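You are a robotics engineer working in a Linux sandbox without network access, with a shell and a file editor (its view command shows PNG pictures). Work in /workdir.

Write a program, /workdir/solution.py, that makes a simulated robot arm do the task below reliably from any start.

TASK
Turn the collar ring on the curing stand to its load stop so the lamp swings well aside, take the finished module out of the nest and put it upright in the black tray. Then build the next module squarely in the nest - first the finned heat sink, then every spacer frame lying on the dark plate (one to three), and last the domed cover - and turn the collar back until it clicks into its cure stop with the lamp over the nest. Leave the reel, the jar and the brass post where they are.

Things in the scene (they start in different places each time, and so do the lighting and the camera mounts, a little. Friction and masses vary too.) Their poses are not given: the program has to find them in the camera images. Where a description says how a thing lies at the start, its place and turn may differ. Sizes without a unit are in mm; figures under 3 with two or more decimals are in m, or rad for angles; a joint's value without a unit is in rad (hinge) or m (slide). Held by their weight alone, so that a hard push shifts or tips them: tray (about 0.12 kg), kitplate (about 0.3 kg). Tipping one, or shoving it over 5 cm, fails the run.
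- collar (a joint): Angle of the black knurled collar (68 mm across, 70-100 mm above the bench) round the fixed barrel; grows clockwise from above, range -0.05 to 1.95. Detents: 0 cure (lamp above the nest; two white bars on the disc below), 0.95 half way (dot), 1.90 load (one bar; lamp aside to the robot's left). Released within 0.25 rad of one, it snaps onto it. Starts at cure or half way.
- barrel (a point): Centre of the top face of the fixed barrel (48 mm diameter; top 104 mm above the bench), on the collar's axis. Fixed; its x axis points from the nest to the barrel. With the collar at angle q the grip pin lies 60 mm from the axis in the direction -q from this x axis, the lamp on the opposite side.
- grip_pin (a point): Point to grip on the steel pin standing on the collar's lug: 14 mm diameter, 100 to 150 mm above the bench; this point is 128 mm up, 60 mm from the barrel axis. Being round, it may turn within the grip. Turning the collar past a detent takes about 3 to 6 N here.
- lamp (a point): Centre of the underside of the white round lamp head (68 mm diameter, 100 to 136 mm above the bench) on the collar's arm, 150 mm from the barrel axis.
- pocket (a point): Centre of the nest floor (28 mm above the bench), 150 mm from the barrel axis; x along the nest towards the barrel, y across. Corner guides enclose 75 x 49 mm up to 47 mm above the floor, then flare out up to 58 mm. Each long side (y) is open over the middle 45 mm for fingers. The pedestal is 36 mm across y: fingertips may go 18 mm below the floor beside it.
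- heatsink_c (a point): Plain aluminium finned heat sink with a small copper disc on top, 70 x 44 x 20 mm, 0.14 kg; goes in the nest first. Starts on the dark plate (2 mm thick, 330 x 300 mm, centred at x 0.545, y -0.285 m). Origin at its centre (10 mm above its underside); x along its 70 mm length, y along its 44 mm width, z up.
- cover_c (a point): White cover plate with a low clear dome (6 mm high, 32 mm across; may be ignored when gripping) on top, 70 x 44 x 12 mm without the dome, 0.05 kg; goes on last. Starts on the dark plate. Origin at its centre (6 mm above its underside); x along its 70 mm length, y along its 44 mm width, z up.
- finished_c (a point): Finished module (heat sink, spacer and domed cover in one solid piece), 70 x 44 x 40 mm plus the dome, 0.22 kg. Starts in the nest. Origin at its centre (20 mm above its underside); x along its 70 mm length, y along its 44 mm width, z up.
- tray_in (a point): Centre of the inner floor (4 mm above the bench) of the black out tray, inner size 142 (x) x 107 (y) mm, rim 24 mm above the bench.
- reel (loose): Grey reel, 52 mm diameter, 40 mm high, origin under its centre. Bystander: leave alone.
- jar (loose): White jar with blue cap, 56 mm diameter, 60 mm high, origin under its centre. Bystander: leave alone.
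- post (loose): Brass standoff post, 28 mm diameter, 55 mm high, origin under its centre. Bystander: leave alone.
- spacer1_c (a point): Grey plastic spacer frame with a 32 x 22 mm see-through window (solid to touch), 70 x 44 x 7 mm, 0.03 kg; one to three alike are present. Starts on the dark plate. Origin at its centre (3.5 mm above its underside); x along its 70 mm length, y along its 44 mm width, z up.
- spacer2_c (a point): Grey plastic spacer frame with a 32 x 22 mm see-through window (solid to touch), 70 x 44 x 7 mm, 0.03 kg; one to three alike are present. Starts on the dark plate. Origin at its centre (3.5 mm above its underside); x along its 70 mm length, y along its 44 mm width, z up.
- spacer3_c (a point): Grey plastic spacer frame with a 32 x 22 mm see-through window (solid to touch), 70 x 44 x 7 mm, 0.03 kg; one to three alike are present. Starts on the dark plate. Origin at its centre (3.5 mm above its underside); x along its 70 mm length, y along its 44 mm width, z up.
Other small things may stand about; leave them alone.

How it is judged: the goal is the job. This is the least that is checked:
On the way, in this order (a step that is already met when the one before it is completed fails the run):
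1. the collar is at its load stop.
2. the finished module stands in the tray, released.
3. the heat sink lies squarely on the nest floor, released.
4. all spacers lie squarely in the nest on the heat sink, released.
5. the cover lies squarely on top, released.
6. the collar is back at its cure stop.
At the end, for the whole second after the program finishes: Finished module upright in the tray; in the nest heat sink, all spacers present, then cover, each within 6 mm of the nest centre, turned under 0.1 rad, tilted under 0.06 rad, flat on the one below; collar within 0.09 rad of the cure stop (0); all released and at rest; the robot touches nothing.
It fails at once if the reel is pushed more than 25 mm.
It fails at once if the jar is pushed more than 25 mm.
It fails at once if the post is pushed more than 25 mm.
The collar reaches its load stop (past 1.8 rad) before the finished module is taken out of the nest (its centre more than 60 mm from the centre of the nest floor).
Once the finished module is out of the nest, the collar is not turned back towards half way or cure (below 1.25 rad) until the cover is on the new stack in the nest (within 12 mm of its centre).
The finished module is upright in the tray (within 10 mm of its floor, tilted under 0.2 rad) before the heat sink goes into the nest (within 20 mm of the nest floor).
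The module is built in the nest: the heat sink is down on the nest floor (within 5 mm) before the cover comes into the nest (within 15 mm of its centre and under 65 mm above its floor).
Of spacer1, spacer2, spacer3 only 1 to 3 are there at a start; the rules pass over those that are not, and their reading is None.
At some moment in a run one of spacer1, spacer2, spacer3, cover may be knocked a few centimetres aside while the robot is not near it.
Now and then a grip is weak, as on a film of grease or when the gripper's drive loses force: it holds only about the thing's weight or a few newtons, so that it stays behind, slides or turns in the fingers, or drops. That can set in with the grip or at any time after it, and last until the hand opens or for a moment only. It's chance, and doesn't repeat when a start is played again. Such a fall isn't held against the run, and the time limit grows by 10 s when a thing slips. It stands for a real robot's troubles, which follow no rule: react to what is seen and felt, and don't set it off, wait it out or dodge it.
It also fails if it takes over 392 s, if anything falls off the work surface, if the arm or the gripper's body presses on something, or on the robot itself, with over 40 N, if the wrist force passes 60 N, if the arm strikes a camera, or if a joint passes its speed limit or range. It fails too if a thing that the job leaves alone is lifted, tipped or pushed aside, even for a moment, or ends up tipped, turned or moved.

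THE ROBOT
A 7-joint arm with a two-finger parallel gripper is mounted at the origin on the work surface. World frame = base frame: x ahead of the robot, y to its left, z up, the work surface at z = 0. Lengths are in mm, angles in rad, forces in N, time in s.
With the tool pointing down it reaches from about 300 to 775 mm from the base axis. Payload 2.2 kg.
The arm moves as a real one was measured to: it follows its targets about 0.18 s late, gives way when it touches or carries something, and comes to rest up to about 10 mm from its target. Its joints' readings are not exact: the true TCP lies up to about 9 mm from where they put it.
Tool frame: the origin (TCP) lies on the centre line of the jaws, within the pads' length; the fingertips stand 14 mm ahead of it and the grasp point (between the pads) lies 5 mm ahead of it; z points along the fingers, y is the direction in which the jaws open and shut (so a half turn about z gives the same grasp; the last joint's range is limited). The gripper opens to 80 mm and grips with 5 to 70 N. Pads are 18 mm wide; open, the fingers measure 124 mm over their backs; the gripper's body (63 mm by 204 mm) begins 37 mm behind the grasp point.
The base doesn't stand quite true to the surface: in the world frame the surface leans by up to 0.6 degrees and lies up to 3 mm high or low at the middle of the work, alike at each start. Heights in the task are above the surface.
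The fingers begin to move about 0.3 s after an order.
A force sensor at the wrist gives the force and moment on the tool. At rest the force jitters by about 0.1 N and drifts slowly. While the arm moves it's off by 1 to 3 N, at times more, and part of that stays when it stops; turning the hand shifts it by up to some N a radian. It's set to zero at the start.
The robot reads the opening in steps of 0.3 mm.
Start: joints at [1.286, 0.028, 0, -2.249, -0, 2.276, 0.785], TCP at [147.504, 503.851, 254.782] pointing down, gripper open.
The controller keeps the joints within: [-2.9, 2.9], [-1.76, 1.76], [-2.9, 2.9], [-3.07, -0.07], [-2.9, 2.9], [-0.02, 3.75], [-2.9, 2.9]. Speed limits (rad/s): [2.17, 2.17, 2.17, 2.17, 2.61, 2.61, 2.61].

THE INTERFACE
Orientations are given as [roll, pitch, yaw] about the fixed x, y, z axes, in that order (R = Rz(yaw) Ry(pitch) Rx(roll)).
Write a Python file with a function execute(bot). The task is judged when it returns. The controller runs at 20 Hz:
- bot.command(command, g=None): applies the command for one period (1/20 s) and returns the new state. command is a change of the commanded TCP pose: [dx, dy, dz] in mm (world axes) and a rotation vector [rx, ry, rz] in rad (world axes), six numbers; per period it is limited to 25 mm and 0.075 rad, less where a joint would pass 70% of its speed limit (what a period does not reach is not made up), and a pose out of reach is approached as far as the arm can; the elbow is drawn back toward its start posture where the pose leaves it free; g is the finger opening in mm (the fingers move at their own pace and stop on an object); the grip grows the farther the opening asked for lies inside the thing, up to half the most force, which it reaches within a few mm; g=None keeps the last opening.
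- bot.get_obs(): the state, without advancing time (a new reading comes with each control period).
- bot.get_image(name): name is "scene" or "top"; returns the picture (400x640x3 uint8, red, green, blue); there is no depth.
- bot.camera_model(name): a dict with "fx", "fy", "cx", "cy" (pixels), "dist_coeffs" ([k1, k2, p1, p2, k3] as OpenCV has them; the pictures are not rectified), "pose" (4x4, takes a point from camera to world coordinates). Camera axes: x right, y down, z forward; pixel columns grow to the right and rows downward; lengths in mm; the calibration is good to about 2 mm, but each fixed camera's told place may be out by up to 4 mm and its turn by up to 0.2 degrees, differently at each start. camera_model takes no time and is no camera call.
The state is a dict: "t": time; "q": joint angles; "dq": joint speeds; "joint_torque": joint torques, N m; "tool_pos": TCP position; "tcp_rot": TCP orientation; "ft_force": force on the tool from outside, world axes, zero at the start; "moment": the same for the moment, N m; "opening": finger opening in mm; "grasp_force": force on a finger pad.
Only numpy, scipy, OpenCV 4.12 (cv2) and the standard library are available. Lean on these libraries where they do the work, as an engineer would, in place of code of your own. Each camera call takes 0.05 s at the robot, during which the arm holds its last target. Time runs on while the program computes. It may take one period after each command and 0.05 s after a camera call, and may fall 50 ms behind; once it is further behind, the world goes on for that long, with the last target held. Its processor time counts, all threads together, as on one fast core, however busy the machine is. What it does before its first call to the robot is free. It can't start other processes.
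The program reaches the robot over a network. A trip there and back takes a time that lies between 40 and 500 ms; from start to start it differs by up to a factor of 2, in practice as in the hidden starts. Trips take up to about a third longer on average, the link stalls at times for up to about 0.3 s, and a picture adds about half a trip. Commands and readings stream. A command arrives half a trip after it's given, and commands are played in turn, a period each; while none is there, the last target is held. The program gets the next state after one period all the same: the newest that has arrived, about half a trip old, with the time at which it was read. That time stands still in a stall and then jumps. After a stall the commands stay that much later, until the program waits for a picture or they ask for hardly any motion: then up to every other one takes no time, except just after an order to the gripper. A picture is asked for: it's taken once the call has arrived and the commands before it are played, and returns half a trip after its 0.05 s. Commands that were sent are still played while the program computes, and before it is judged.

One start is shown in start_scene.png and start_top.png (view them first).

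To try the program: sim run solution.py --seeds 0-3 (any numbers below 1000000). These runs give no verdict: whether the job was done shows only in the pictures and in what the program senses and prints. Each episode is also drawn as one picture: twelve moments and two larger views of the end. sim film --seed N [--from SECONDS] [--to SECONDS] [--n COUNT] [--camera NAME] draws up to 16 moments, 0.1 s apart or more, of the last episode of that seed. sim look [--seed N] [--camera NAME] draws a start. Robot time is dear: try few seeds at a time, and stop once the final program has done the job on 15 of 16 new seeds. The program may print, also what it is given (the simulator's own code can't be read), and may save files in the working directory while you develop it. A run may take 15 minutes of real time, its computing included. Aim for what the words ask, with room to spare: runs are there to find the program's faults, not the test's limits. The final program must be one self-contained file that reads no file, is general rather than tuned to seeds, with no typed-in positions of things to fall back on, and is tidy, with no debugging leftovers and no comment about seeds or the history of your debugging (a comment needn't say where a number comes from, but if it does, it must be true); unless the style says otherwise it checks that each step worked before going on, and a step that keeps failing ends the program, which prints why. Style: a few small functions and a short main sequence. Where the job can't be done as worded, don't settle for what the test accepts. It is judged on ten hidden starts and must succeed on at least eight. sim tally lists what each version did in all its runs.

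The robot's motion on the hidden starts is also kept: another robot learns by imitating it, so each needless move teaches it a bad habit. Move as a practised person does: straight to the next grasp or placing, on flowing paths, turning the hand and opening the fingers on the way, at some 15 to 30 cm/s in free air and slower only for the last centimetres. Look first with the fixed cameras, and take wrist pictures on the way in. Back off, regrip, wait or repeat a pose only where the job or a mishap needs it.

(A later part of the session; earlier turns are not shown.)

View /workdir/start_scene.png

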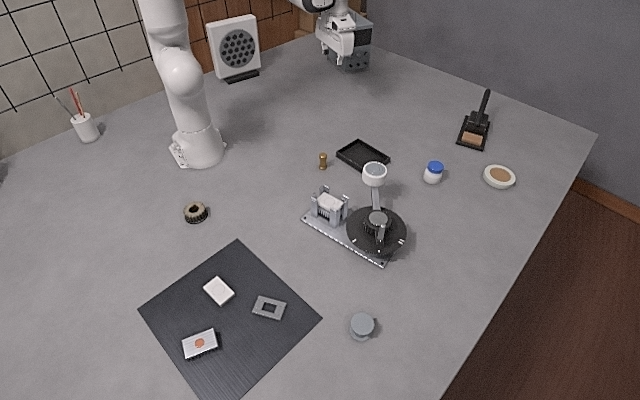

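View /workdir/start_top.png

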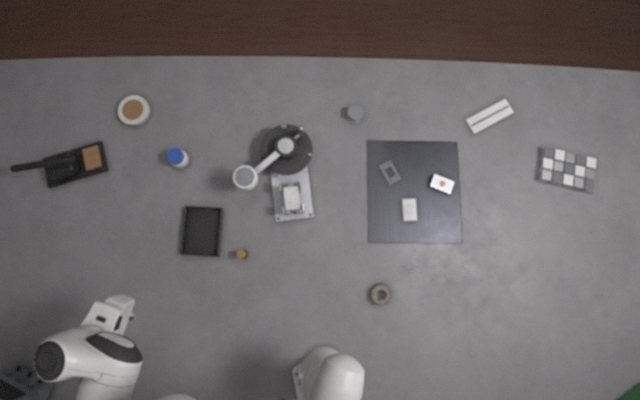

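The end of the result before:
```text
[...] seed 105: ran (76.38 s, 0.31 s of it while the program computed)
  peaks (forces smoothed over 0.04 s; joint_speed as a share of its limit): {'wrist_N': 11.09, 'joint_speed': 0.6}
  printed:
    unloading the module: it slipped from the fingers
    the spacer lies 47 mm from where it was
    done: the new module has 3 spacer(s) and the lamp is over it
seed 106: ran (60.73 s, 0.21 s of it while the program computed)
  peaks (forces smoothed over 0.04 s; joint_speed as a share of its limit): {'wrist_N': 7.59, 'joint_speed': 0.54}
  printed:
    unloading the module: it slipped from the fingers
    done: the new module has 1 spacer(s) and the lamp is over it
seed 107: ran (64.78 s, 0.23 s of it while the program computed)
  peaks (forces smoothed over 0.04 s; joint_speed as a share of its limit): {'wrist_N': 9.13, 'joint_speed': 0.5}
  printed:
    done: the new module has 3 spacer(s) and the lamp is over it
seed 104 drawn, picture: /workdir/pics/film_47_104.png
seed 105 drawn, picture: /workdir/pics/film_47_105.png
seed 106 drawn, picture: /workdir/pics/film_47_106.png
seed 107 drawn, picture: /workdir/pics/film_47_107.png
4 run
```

```bash
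cd /workdir; ls pics | tail -30; sim tally | tail -40; cat solution.py
```

View /workdir/pics/film_47_104.png

```text
film_31_10.png
film_31_11.png
film_31_12.png
film_31_13.png
film_33_5.png
film_33_6.png
film_35_5.png
film_35_6.png
film_37_5.png
film_37_6.png
film_39_8.png
film_39_9.png
film_43_100.png
film_43_101.png
film_43_102.png
film_43_103.png
film_47_104.png
film_47_105.png
film_47_106.png
film_47_107.png
look_1.png
look_2.png
m_scene0.png
m_scene1.png
m_top0.png
m_top1.png
part_0_14.png
part_1_14.png
z.png
z2.png
versions 1-3: 18 runs
version 4, dev/cal.py: 1 runs, on seeds 14; peak wrist force 21 N, highest fall 0 mm, largest shift of a thing to be left alone 15 mm
version 5, dev/cal.py: 1 runs, on seeds 14; peak wrist force 9 N, highest fall 0 mm, largest shift of a thing to be left alone 0 mm
version 6, dev/cal.py: 1 runs, on seeds 14; peak wrist force 10 N, highest fall 0 mm, largest shift of a thing to be left alone 0 mm
version 7, dev/cal.py: 1 runs, on seeds 2; peak wrist force 50 N, highest fall 5 mm, largest shift of a thing to be left alone 0 mm
version 8, dev/try.py: 1 runs, on seeds 7; peak wrist force 14 N, highest fall 0 mm, largest shift of a thing to be left alone 0 mm
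version 9, dev/try.py: 4 runs, on seeds 1-3,14; peak wrist force 15 N, highest fall 0 mm, largest shift of a thing to be left alone 1 mm
version 10, dev/try.py: 4 runs, on seeds 10-13; peak wrist force 12 N, highest fall 0 mm, largest shift of a thing to be left alone 0 mm
version 11, dev/try.py: 2 runs, on seeds 5-6; peak wrist force 9 N, highest fall 76 mm, largest shift of a thing to be left alone 0 mm
version 12, dev/try.py: 2 runs, on seeds 5-6; peak wrist force 10 N, highest fall 69 mm, largest shift of a thing to be left alone 0 mm
version 13, dev/try.py: 2 runs, on seeds 5-6; peak wrist force 10 N, highest fall 79 mm, largest shift of a thing to be left alone 0 mm
version 14, dev/try.py: 2 runs, on seeds 8-9; peak wrist force 14 N, highest fall 3 mm, largest shift of a thing to be left alone 0 mm
version 15, solution.py as it stands: 8 runs, on seeds 100-107; peak wrist force 13 N, highest fall 0 mm, largest shift of a thing to be left alone 0 mm
"""Swap the finished module on the curing stand for a newly stacked one.

Things are located by fitting their outlines to the edges in both fixed cameras.  Their poses are
(x, y, yaw) in the bench frame, in mm and rad.  The hand flies on low arches over what stands in
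its way, and every grip and placing is checked by feel; a mishap leads to a new look and a new try.
"""
from collections import deque, namedtuple
from copy import copy
from dataclasses import dataclass

import cv2
import numpy as np
from scipy.optimize import least_squares
from scipy.spatial.transform import Rotation

# ---------------------------------------------------------------- the things

PLATE_POSE, PLATE_SIZE = np.array([545.0, -285.0, 0.0]), np.array([330.0, 300.0])
LENGTH, WIDTH, WINDOW = 70.0, 44.0, (32.0, 22.0)
HEIGHT = {"heat sink": 20.0, "spacer": 7.0, "cover": 12.0, "module": 40.0}
CURE, HALF_WAY, LOAD = 0.0, 0.95, 1.90
PIN_RADIUS, PIN_WIDTH, PIN_HEIGHT, LAMP_RADIUS = 60.0, 14.0, 128.0, 150.0
TRAY_INSIDE = np.array([142.0, 107.0])
PLATE_TOP, TRAY_FLOOR, BASE_TOP, DISC_TOP = 2.0, 4.0, 10.0, 66.0
NEST_FLOOR, FLARE_FOOT, GUIDE_TOP = 28.0, 75.0, 86.0
BYSTANDER_TOP = 60.0


class Failure(Exception):
    """A step that cannot be completed."""


class Mishap(Exception):
    """A try that went wrong and can be repeated after a fresh look."""


@dataclass(eq=False)
class Part:
    kind: str
    pose: np.ndarray
    floor: float
    score: float = 1.0


def turn(points, angle):
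    """Points (2-D or 3-D) turned about the z axis."""
    out = np.array(points, float)
    c, s = np.cos(angle), np.sin(angle)
    out[..., :2] = out[..., :2] @ np.array([[c, s], [-s, c]])
    return out


def wrap(angle, period=2 * np.pi):
    return (angle + period / 2) % period - period / 2


def distance(a, b):
    return np.linalg.norm(a[..., :2] - b[..., :2], axis=-1)


def around(pose, reach):
    """An area (x from, x to, y from, y to) round a place."""
    (x, y), (dx, dy) = pose[:2], np.broadcast_to(reach, 2)
    return x - dx, x + dx + 1, y - dy, y + dy + 1


# An outline has one row per edge point: x, y, z, the outward normal, the contrast (+1 brighter
# inside, -1 darker inside, 0 either) and the height of a like-coloured wall below the point.

def circle(radius, z, contrast=0, centre=(0, 0), count=40, wall=0):
    a = np.linspace(0, 2 * np.pi, count, endpoint=False)
    normal = np.c_[np.cos(a), np.sin(a), 0 * a]
    return np.c_[normal * radius + [*centre, z], normal, np.tile([contrast, wall], (count, 1))]


def rectangle(length, width, z, contrast=0, centre=(0, 0), step=4.0, wall=0):
    rows = []
    for nx, ny in ((1, 0), (0, 1), (-1, 0), (0, -1)):
        out, half = (length / 2, width / 2) if nx else (width / 2, length / 2)
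        for t in np.linspace(3 - half, half - 3, int(2 * half / step)):
            rows.append((centre[0] + nx * out - ny * t, centre[1] + ny * out + nx * t, z,
                         nx, ny, 0, contrast, wall))
    return np.array(rows)


def placed(outline, pose):
    return np.hstack([turn(outline[:, :3], pose[2]) + [pose[0], pose[1], 0],
                      turn(outline[:, 3:6], pose[2]), outline[:, 6:]])


def part_outline(kind, floor):
    top = floor + HEIGHT[kind]
    if kind == "spacer":
        return np.r_[rectangle(LENGTH, WIDTH, top), rectangle(*WINDOW, top, step=3)]
    return rectangle(LENGTH, WIDTH, top, 1)


def stand_base_outline():
    """What shows the stand's yaw and does not turn: its base plate, bolts and detent marks."""
    in_view = (BASE_EDGE[:, 0] < -90) | (BASE_EDGE[:, 1] < -45)
    bolts = [circle(4, BASE_TOP, -1, xy, 8) for xy in ((-200, -50), (-200, 50), (55, -50))]
    bars = [placed(rectangle(12, width, DISC_TOP + 0.5, 1, (73, 0), step=2), (0, 0, -angle))
            for angle, width in ((CURE, 12), (LOAD, 6))]
    dot = placed(circle(3.5, DISC_TOP + 0.5, 1, (73, 0), 8), (0, 0, -HALF_WAY))
    return np.vstack([BASE_EDGE[in_view], *bolts, *bars, dot])


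# Sizes that the task does not state were measured in the camera pictures.
PLATE = rectangle(*PLATE_SIZE, PLATE_TOP, step=8)
TRAY = rectangle(148, 113, 24, -1, step=6, wall=24)
HUB = np.r_[circle(24, 104, 1), circle(78.5, DISC_TOP, -1, count=70, wall=6)]
LAMP = np.r_[circle(27, 137.5, -1, (-LAMP_RADIUS, 0)), circle(34, 136, 1, (-LAMP_RADIUS, 0))]
BASE_EDGE = rectangle(275, 120, BASE_TOP, 0, (-72.5, 0), step=6)
BASE = stand_base_outline()
STAND_BULK = np.r_[BASE_EDGE[::2], circle(79, DISC_TOP), circle(34, 104, count=16),
                   rectangle(94, 68, GUIDE_TOP, centre=(-LAMP_RADIUS, 0), step=10)]
COLLAR_BULK = np.r_[circle(8, 150, centre=(PIN_RADIUS, 0), count=8),
                    circle(34, 138, centre=(-LAMP_RADIUS, 0), count=16),
                    rectangle(100, 20, 115, centre=(-75, 0), step=10)]

# ---------------------------------------------------------------- vision

BESIDE_PLATE = (280, 780, -180, 520)
WITHIN_REACH = (280, 760, -520, 480)
CELL = 2.5
ALL_YAWS = np.arange(-np.pi / 2, np.pi / 2, np.pi / 26)
FAINT, PLAIN, SURE = 0.33, 0.5, 0.62  # match scores of a part
# The usual correction of the scene and the top camera (mm, mrad), and the weight of that prior.
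CAMERA_BIAS = np.array([1.0, 1.8, 0.1, -3.5, 0.9, -1.3, -1.2, 1.5, 3.1, -1.8, -0.2, 1.2])
CAMERA_TRUST = 0.4


class Camera:
    """A fixed camera and its latest picture."""

    def __init__(self, name, model):
        self.name = name
        self.told_pose = np.array(model["pose"], float)
        self.focal = np.array([model["fx"], model["fy"]])
        self.centre = np.array([model["cx"], model["cy"]])
        self.radial = np.array(model["dist_coeffs"])[[0, 1, 4]]
        self.correct(np.zeros(6))

    def correct(self, correction):
        """Shift (mm) and turn (mrad) the camera from its told pose."""
        self.correction = correction
        self.position = self.told_pose[:3, 3] + correction[:3]
        self.rotation = cv2.Rodrigues(correction[3:] / 1000)[0] @ self.told_pose[:3, :3]

    def show(self, picture):
        self.rgb = picture.astype(np.float32)
        self.grey = np.sqrt(cv2.cvtColor(self.rgb, cv2.COLOR_RGB2GRAY) + 10)

    def project(self, points):
        c = (points - self.position) @ self.rotation
        xy = c[..., :2] / c[..., 2:]
        r2 = xy[..., :1] ** 2 + xy[..., 1:] ** 2
        k1, k2, k3 = self.radial
        return xy * (1 + r2 * (k1 + r2 * (k2 + r2 * k3))) * self.focal + self.centre

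    def silhouette(self, outline, shift=(0, 0)):
        """The outline's points, moved to the foot of each wall that faces the camera."""
        points = outline[..., :3].copy()
        facing = ((self.position[:2] - shift - points[..., :2]) * outline[..., 3:5]).sum(-1) > 0
        points[..., 2] -= outline[..., 7] * facing
        return points

    def on_plane(self, image, places, z):
        """The image as it falls on the given places of a level plane."""
        return sample(image, self.project(np.dstack([places, np.full(places.shape[:2], z)])))

    def misfit_to_edges(self, outline, reach):
        """Find the edges near an outline; return a function giving its weighted pixel errors."""
        points, contrast = self.silhouette(outline), outline[:, 6:7]
        pixels = self.project(points)
        along = self.project(points + turn(outline[:, 3:6], np.pi / 2)) - pixels
        normal = turn(along, np.pi / 2) / np.linalg.norm(along, axis=1, keepdims=True)
        steps = np.arange(-reach - 0.5, reach + 0.51, 0.25)
        profile = sample(self.grey, pixels[:, None] + steps[:, None] * normal[:, None])
        drop = profile[:, :-4] - profile[:, 4:]
        drop = np.where(contrast == 0, abs(drop), drop * contrast)
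        best = drop.argmax(1)
        seen = (best > 0) & (best < drop.shape[1] - 1)
        seen &= ((pixels > 3) & (pixels < np.flip(self.grey.shape) - 4)).all(1)
        strength = np.clip(drop.max(1), 0, None) * seen
        weight = normal * (strength / (strength + 0.3))[:, None]
        edge, lowered = pixels + steps[2 + best, None] * normal, points - outline[:, :3]
        return lambda moved: ((self.project(moved[:, :3] + lowered) - edge) * weight).sum(1)


def sample(image, pixels):
    return cv2.remap(image, pixels.astype(np.float32), None, cv2.INTER_CUBIC,
                     borderMode=cv2.BORDER_REPLICATE)


def grid(area, step):
    return np.dstack(np.mgrid[area[0]:area[1]:step, area[2]:area[3]:step])


def edge_field(camera, places, z, signed):
    """Edge directions on a level plane, as two images; unsigned ones have their angle doubled."""
    flat = camera.on_plane(camera.grey, places, z)
    fall = (cv2.Sobel(flat, cv2.CV_32F, 0, 1) + 1j * cv2.Sobel(flat, cv2.CV_32F, 1, 0)) / -8
    size = abs(fall) + 1e-6
    field = (fall if signed else fall * fall / size) / (size + 0.15)
    return field.real.astype(np.float32), field.imag.astype(np.float32)


def match(camera, outline, area, yaws, step):
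    """How well the picture's edges follow the outline (up to 1), by yaw and place in the area."""
    rim = int(np.hypot(outline[:, 0], outline[:, 1]).max() / step) + 2
    rows, columns = grid(area, step).shape[:2]
    places = np.dstack(np.mgrid[-rim:rows + rim, -rim:columns + rim]) * step + [area[0], area[2]]
    middle, fields = places.mean((0, 1)), {}
    score = np.zeros((len(yaws), rows, columns), np.float32)
    for total, yaw in zip(score, yaws):
        turned = placed(outline, (0, 0, yaw))
        points = camera.silhouette(turned, middle)
        cells = np.rint(points[:, :2] / step).astype(int) + rim
        for (i, j), z, (nx, ny, _, contrast) in zip(cells.tolist(), points[:, 2].tolist(),
                                                    turned[:, 3:7].tolist()):
            key = z, contrast != 0
            if key not in fields:
                fields[key] = edge_field(camera, places, *key)
            wanted = complex(nx, ny) * (contrast or complex(nx, ny))
            for field, weight in zip(fields[key], (wanted.real, wanted.imag)):
                cv2.scaleAdd(field[i:i + rows, j:j + columns], weight, total, total)
    return score / len(outline)


def best_pose(score, area, yaws, step):
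    k, i, j = np.unravel_index(score.argmax(), score.shape)
    return np.array([area[0] + i * step, area[2] + j * step, yaws[k]])


def refine(cameras, outline, pose, reaches=(2.0, 1.25)):
    """The pose near the given one that lays the outline best on the edges."""
    def errors(p, start=pose):
        rows = placed(outline, p)
        return np.concatenate([misfit(rows) for misfit in misfits] + [0.01 * (p - start)])

    for reach in reaches:
        misfits = [camera.misfit_to_edges(placed(outline, pose), reach) for camera in cameras]
        pose = least_squares(errors, pose, loss="soft_l1", f_scale=0.3, x_scale=[1, 1, 0.02],
                             max_nfev=6).x
    return pose


def find_fixture(cameras, outline, yaws, step, what):
    score = np.mean([match(camera, outline, BESIDE_PLATE, yaws, step) for camera in cameras], 0)
    if score.max() < 0.25:
        raise Failure(f"cannot find the {what}")
    return refine(cameras, outline, best_pose(score, BESIDE_PLATE, yaws, step), (2.5, 1.25))


def register(cameras, reaches, stand=()):
    """Correct the cameras' poses until both see the plate where it is, and the stand, if given as
    (x, y, yaw, collar angle), in one place.  Returns the refined stand."""
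    def scene(p):
        rows = [placed(PLATE, PLATE_POSE)]
        if len(stand):
            rows += [placed(np.r_[HUB, BASE], p[12:15]), placed(LAMP, (*p[12:14], p[14] - p[15]))]
        return np.vstack(rows)

    def adopt(p):
        for camera, correction in zip(cameras, p[:12].reshape(2, 6)):
            camera.correct(correction)

    def errors(p):
        adopt(p)
        rows = scene(p)
        pixels = np.concatenate([misfit(rows) for misfit in misfits])
        return np.r_[pixels / np.sqrt(0.3 + abs(pixels)), (p[:12] - CAMERA_BIAS) * CAMERA_TRUST]

    fit = np.concatenate([camera.correction for camera in cameras] + [stand])
    for reach in reaches:
        misfits = [camera.misfit_to_edges(scene(fit), reach) for camera in cameras]
        fit = least_squares(errors, fit, x_scale="jac", max_nfev=5).x
        adopt(fit)
    return fit[12:]


def find_yaw(cameras, outline, place):
    """The yaw at which an outline with a known origin fits the edges; None if that is unclear."""
    yaws = np.arange(-np.pi, np.pi, 0.02)
    rows = np.array([placed(outline, (*place[:2], yaw)) for yaw in yaws])
    score = 0
    for camera in cameras:
        points = camera.silhouette(rows)
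        inner, outer = (sample(camera.grey, camera.project(points + d * rows[..., 3:6]))
                        for d in (-2, 2))
        drop = np.where(rows[..., 6] == 0, abs(inner - outer), (inner - outer) * rows[..., 6])
        score += (drop / (abs(drop) + 0.4)).mean(1)
    yaw = yaws[score.argmax()]
    return yaw if score.max() > 1.3 * score[abs(wrap(yaws - yaw)) > 0.25].max() else None
< truncated lines 339-647 >
...s[:, 2:])
    x, y = abs(c * dx + s * dy), abs(c * dy - s * dx)
    return np.max([np.where((x < hx + margin) & (y < hy + margin), obstacles[:, 2] - up, 0).max(1)
                   for hx, hy, up in boxes], 0)


def travel(cell, to, width=None, part=None, hold=None):
    """Lift, then fly on a low arch to just above the pose `to`, setting the fingers on the way."""
    arm = cell.arm
    shares = np.linspace(0, 1, 31)
    poses = arm.goal + shares[:, None] * (np.array(to) - arm.goal)
    boxes = [BODY_BOX, *finger_boxes(max(arm.opening, width or 0))] + ([load_box(hold)] if hold else [])
    heights = lowest(cell.obstacles(part if hold else None), poses[:, [0, 1, 3]], boxes, 18) + 28
    off_plate = (abs(poses[:, :2] - PLATE_POSE[:2]) > PLATE_SIZE / 2 + 20).any(1)
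    heights = np.maximum(heights, off_plate * (BYSTANDER_TOP + 22 + (hold.hang if hold else 0)))
    heights[[0, -1]] = np.maximum(heights[[0, -1]], [arm.goal[2], to[2] + 45])
    poses[:, 2] = heights
    arm.move(poses[0], BRISK)
    arm.width = width or arm.width
    k = 0
    while k < len(shares) - 1:
        slopes = (heights[k + 1:] - heights[k]) / (shares[k + 1:] - shares[k])
        k += 1 + np.flatnonzero(slopes > slopes.max() - 1e-6)[-1]
        arm.move(poses[k], FAST)


def take(cell, pose, size):
    """Bring the open hand down round a thing and grip it."""
    travel(cell, pose, OPENING[size])
    cell.arm.lower([(pose[2] + 28, BRISK), (pose[2], CAREFUL)], 2.5)
    if cell.arm.pose[2] > pose[2] + 3.5:
        raise Mishap("a finger landed on something")
    cell.arm.grip(size)


def pick(cell, part, size=WIDTH):
    """Grip a part across its width or along its length."""
    arm = cell.arm
    yaw = cell.hand_yaw(part.pose[2] + (size == LENGTH) * np.pi / 2)
    take(cell, np.r_[part.pose[:2], part.floor + GRIP_HEIGHT[part.kind], yaw], size)
    return Hold(turn(part.pose[:2] - arm.pose[:2], -arm.pose[3])[0], arm.pose[2] - part.floor, size)


def set_down(cell, part, hold, pose, floor):
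    """Carry the held part down onto a floor; return how far above it the part came to rest."""
    z = floor + hold.hang
    travel(cell, np.r_[pose[:2] - turn([hold.along, 0], pose[2]), z, pose[2]], None, part, hold)
    clear = max(z + 30, GUIDE_TOP + 30 + hold.hang if floor >= NEST_FLOOR else 0)
    cell.arm.lower([(clear, BRISK), (z + 9, CAREFUL), (z - PRESS, GENTLE)], PRESS + 1.5)
    return cell.arm.pose[2] - z


def let_go(arm, hold, gap):
    """Release a part that has been set down, provided that it feels seated."""
    if gap > SEATED:
        raise Mishap(f"it touched down {gap:.0f} mm early")
    if not arm.holds(hold.size, SOME_GRIP):
        raise Mishap("it felt loose in the fingers")
    arm.release(OPENING[hold.size], PRESS)


def step_back(cell):
    """Let go, draw the hand up and towards the base, out of the cameras' way, and look."""
    arm = cell.arm
    if arm.opening > arm.width + 1.5:
        arm.release(min(arm.opening + 20, OPENING[LENGTH]), PRESS)
        arm.await_open()
    bearing = np.arctan2(arm.goal[1], arm.goal[0])
    arm.move([*arm.goal[:2], max(arm.goal[2], 190), arm.goal[3]], FAST)
    arm.move([*turn([320, 0], bearing + (0.5 if bearing < 0.25 else -0.5)), 220, cell.nest[2]], FAST)
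    arm.wait(0.4)
    cell.look()


# ---------------------------------------------------------------- keeping track of the parts

def find_strays(cell, kind, known, least):
    """Parts of a kind that have come to lie off the plate: on the bench or on the stand."""
    places = ((0.0, WITHIN_REACH), (BASE_TOP, around(cell.nest, 120)),
              (DISC_TOP, around(cell.stand, 80)))
    return [part for floor, area in places
            for part in find_parts(cell.cameras, kind, floor, area, known, least=least,
                                   before=cell.first_views)]


def find_again(cell, part, known, least, far=True):
    """Update a part's pose from the latest pictures; return whether it was seen."""
    seen = find_parts(cell.cameras, part.kind, PLATE_TOP, around(PLATE_POSE, PLATE_SIZE / 2 + 10),
                      known, least=least)
    if far and not (seen and seen[0].score > SURE):
        spots = [cell.nest, *grid(around(cell.tray, 60), 40).reshape(-1, 2)]
        occupied = [Part("module", spot, 0.0) for spot in spots]
        seen += find_strays(cell, part.kind, known + occupied, least)
    if seen:
        best = max(seen, key=lambda p: p.score)
        print(f"the {part.kind} lies {distance(best.pose, part.pose):.0f} mm from where it was")
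        part.pose, part.floor = best.pose, best.floor
    return bool(seen)


def in_place(cell, part):
    seen = find_parts(cell.cameras, part.kind, part.floor, around(part.pose, CELL), yaws=part.pose[2:])
    return bool(seen) and distance(seen[0].pose, part.pose) < 2.5


def all_seen(cell, far):
    """Follow any waiting part that has been moved; return whether none is missing."""
    known = [part for part in cell.loose if in_place(cell, part)]
    for part in cell.loose:
        if part not in known and find_again(cell, part, known, FAINT if far else PLAIN, far):
            known.append(part)
    return len(known) == len(cell.loose)


def check_waiting_parts(cell):
    """While the fingers open, see whether the parts on the plate still lie where they did."""
    cell.look()
    if not all_seen(cell, far=False):
        step_back(cell)
        if not all_seen(cell, far=True):
            raise Failure("a part has gone from the plate")
    cell.arm.await_open()


# ---------------------------------------------------------------- the collar

def crank(cell, target):
    """Take the pin, carry it round the barrel to the target angle and let go."""
    arm = cell.arm
    take(cell, cell.pin(cell.collar), PIN_WIDTH)
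    count = int(abs(target - cell.collar) / (TURN_RATE * PERIOD)) + 2
    for angle in np.linspace(cell.collar, target, count)[1:]:
        arm.step(cell.pin(angle) - arm.goal)
        if np.linalg.norm(arm.force) > 30:
            arm.stop()
            raise Mishap("it resists")
    if not arm.wait(1.5, lambda: distance(arm.pose, arm.goal) < 0.12 * PIN_RADIUS):
        raise Mishap("it stopped short")
    arm.release(OPENING[PIN_WIDTH])


def turn_collar(cell, target):
    for _ in range(TRIES):
        try:
            crank(cell, target)
            cell.look()
            lamp = find_yaw(cell.cameras, LAMP, cell.stand)
            if lamp is None:
                raise Mishap("the lamp is hidden")
        except Mishap as mishap:
            print(f"turning the collar: {mishap}")
            step_back(cell)
            lamp = find_yaw(cell.cameras, LAMP, cell.stand)
            if lamp is None:
                raise Failure("cannot see the lamp") from None
        cell.arm.await_open()
        cell.collar = wrap(cell.stand[2] - lamp)
        if abs(cell.collar - target) < 0.15:
            cell.collar = target
            return
    raise Failure("the collar does not reach its stop")


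# ---------------------------------------------------------------- the finished module

def spot_in_tray(cell):
    """A pose for the module, as near the tray's middle as the lamp leaves room for the hand."""
    spots = np.array([(*(cell.tray[:2] + turn([x, y], cell.tray[2])), cell.hand_yaw(cell.tray[2]) + d)
                      for d in (0, -0.4, 0.4) for y in (0, -12, 12) for x in (0, -12, 12, -22, 22)])
    needed = lowest(cell.obstacles(), spots, [BODY_BOX], 20)
    return spots[np.maximum(needed, GRIP_HEIGHT["module"]).argmin()]


def stands_in_tray(cell, module):
    rim = placed(part_outline("module", 0), module.pose)[:, :2]
    return (abs(turn(rim - cell.tray[:2], -cell.tray[2])) < TRAY_INSIDE / 2 + 3).all()


def find_module(cell):
    seen = (find_parts(cell.cameras, "module", TRAY_FLOOR, around(cell.tray, 70), least=SURE)
            or find_parts(cell.cameras, "module", NEST_FLOOR, around(cell.nest, CELL),
                          yaws=cell.nest[2:])
            or find_strays(cell, "module", cell.loose, SURE))
    if not seen:
        raise Failure("the module is nowhere to be seen standing upright")
    return max(seen, key=lambda p: p.score)


def unload(cell):
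    module = Part("module", cell.nest, NEST_FLOOR)
    for _ in range(TRIES):
        try:
            hold = pick(cell, module)
            let_go(cell.arm, hold, set_down(cell, module, hold, spot_in_tray(cell), TRAY_FLOOR))
            return
        except Mishap as mishap:
            print(f"unloading the module: {mishap}")
            step_back(cell)
        module = find_module(cell)
        if stands_in_tray(cell, module):
            return
    raise Failure("the module does not get into the tray")


# ---------------------------------------------------------------- the new module

def has_room(cell, part, size, shifts=(0, 0, 0)):
    """Whether the open hand fits round the part, for each of the shifts from where it lies."""
    poses = part.pose + np.atleast_2d(shifts) + [0, 0, (size == LENGTH) * np.pi / 2]
    obstacles, z = cell.obstacles(part), part.floor + GRIP_HEIGHT[part.kind]
    return ((lowest(obstacles, poses, [BODY_BOX], 5) < z - 1)
            & (lowest(obstacles, poses, finger_boxes(OPENING[size]), 0) < z))


def slide_clear(cell, part):
    """Press on a part that cannot be gripped where it lies and draw it to where it can."""
    arm, obstacles, top = cell.arm, cell.obstacles(part), part.floor + HEIGHT[part.kind]
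    presses = np.array([(*(part.pose[:2] + turn([x, y], part.pose[2])), yaw)
                        for x in (0, -18, 18) for y in (0, -11, 11) for yaw in ALL_YAWS])
    shifts = np.array([turn([length, 0, 0], a) for length in (50, 75, 100)
                       for a in np.arange(16) * np.pi / 8])
    useful = has_room(cell, part, WIDTH, 0.75 * shifts) | has_room(cell, part, LENGTH, 0.75 * shifts)
    for shift in shifts[useful]:
        way = np.linspace(0, 1, 5)[:, None] * shift
        if lowest(obstacles, part.pose + way[1:], [(LENGTH / 2, WIDTH / 2, 0)], -2).max() > part.floor:
            continue
        fits = np.all([lowest(obstacles, presses + w, [BODY_BOX, *finger_boxes(0)], 3) < top - 1
                       for w in way], 0)
        if fits.any():
            x, y, yaw = presses[fits.argmax()]
            travel(cell, [x, y, top, yaw], 1.0)
            arm.lower([(top + 28, BRISK), (top + 9, CAREFUL), (top - 1, GENTLE)], 2.5)
            arm.move([x, y, top - 8, yaw], GENTLE)
            arm.move(arm.goal + np.r_[shift, 0], CAREFUL)
            arm.wait(0.3)
            arm.move(arm.goal + [0, 0, 40, 0], BRISK)
            raise Mishap("it had to be drawn into the clear")
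    raise Failure(f"no room for the hand at the {part.kind}")


def put_on_plate(cell, part, hold, margin):
    """Set the held part down on the nearest spot of the plate where it can be gripped across."""
    arm = cell.arm
    places = grid(around(PLATE_POSE, PLATE_SIZE / 2 - 45), 12).reshape(-1, 2)
    spots = np.array([(x, y, arm.goal[3] + d) for x, y in places for d in (-0.5, 0, 0.5)])
    across = spots + [0, 0, (hold.size == LENGTH) * np.pi / 2]
    obstacles, z = cell.obstacles(part), PLATE_TOP + GRIP_HEIGHT[part.kind]
    loaded_hand = [BODY_BOX, *finger_boxes(OPENING[hold.size]), load_box(hold)]
    free = lowest(obstacles, spots, loaded_hand, margin) < z
    free &= lowest(obstacles, across, [BODY_BOX, *finger_boxes(OPENING[WIDTH])], 12) < z
    if not free.any():
        raise Failure(f"no room on the plate for the {part.kind}")
    cost = distance(spots, arm.goal) + 40 * abs(spots[:, 2] - arm.goal[3])
    gap = set_down(cell, part, hold, spots[np.where(free, cost, np.inf).argmin()], PLATE_TOP)
    part.pose = np.r_[arm.pose[:2] + turn([hold.along, 0], arm.pose[3]),
                      arm.pose[3] + (hold.size == LENGTH) * np.pi / 2]
    part.floor = PLATE_TOP
    let_go(arm, hold, gap)
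    arm.await_open()


def take_back(cell, part, hold):
    """Return a part that sits badly in the fingers to the plate, to be looked at and gripped anew."""
    cell.arm.move([*cell.arm.goal[:2], GUIDE_TOP + 60, cell.arm.goal[3]], BRISK)
    put_on_plate(cell, part, hold, 20)
    raise Mishap("it sat askew and is back on the plate")


def into_nest(cell, part):
    """One try at putting a part on the stack, moving it into the clear first if need be."""
    if not has_room(cell, part, WIDTH)[0]:
        if not has_room(cell, part, LENGTH)[0]:
            slide_clear(cell, part)
        put_on_plate(cell, part, pick(cell, part, LENGTH), 8)
    hold = pick(cell, part)
    gap = set_down(cell, part, hold, cell.nest, cell.stack_top)
    if gap > max(SEATED, FLARE_FOOT - 3 - cell.stack_top):
        take_back(cell, part, hold)
    let_go(cell.arm, hold, gap)


def feel_in_nest(cell, part):
    """Press on the stack to learn whether a part that got away lies on it; fetch it if askew."""
    arm, top = cell.arm, cell.stack_top + HEIGHT[part.kind]
    travel(cell, np.r_[cell.nest[:2], top, cell.nest[2]], 28.0)
    arm.lower([(top - 5.5, GENTLE)], 1.0)
    arm.wait(0.5)
    excess = arm.pose[2] - top
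    if excess > 2.5:
        z = max(top + excess - 10, cell.stack_top + GRIP_HEIGHT[part.kind])
        take(cell, np.r_[cell.nest[:2], z, cell.nest[2]], WIDTH)
        take_back(cell, part, Hold(0.0, GRIP_HEIGHT[part.kind], WIDTH))
    return excess > -2.5


def add_to_stack(cell, kind):
    """Stack a part of this kind.  If it gets away, look for it, and failing that feel in the nest."""
    part = max((p for p in cell.loose if p.kind == kind),
               key=lambda p: (has_room(cell, p, WIDTH)[0], p.pose[1]))
    others, in_sight = [p for p in cell.loose if p is not part], True
    for _ in range(TRIES):
        least = SURE
        try:
            if in_sight:
                into_nest(cell, part)
            if in_sight or feel_in_nest(cell, part):
                cell.loose, cell.stack_top = others, cell.stack_top + HEIGHT[kind]
                return
            least = FAINT
        except Mishap as mishap:
            print(f"stacking the {kind}: {mishap}")
        step_back(cell)
        in_sight = find_again(cell, part, [p for p in others if in_place(cell, p)], least)
        if not in_sight and least == FAINT:
            raise Failure(f"the {kind} is neither in the nest nor to be seen lying flat")
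    raise Failure(f"the {kind} does not get into the nest")


def execute(bot):
    try:
        cell = Cell(bot)
        spacers = sum(part.kind == "spacer" for part in cell.loose)
        turn_collar(cell, LOAD)
        unload(cell)
        for kind in ["heat sink"] + ["spacer"] * spacers + ["cover"]:
            check_waiting_parts(cell)
            add_to_stack(cell, kind)
        cell.arm.await_open()
        turn_collar(cell, CURE)
        cell.arm.move(cell.arm.goal + [0, 0, 70, 0], BRISK)
        cell.arm.wait(0.7)
        print(f"done: the new module has {spacers} spacer(s) and the lamp is over it")
    except Failure as failure:
        print(f"stopped: {failure}")
```

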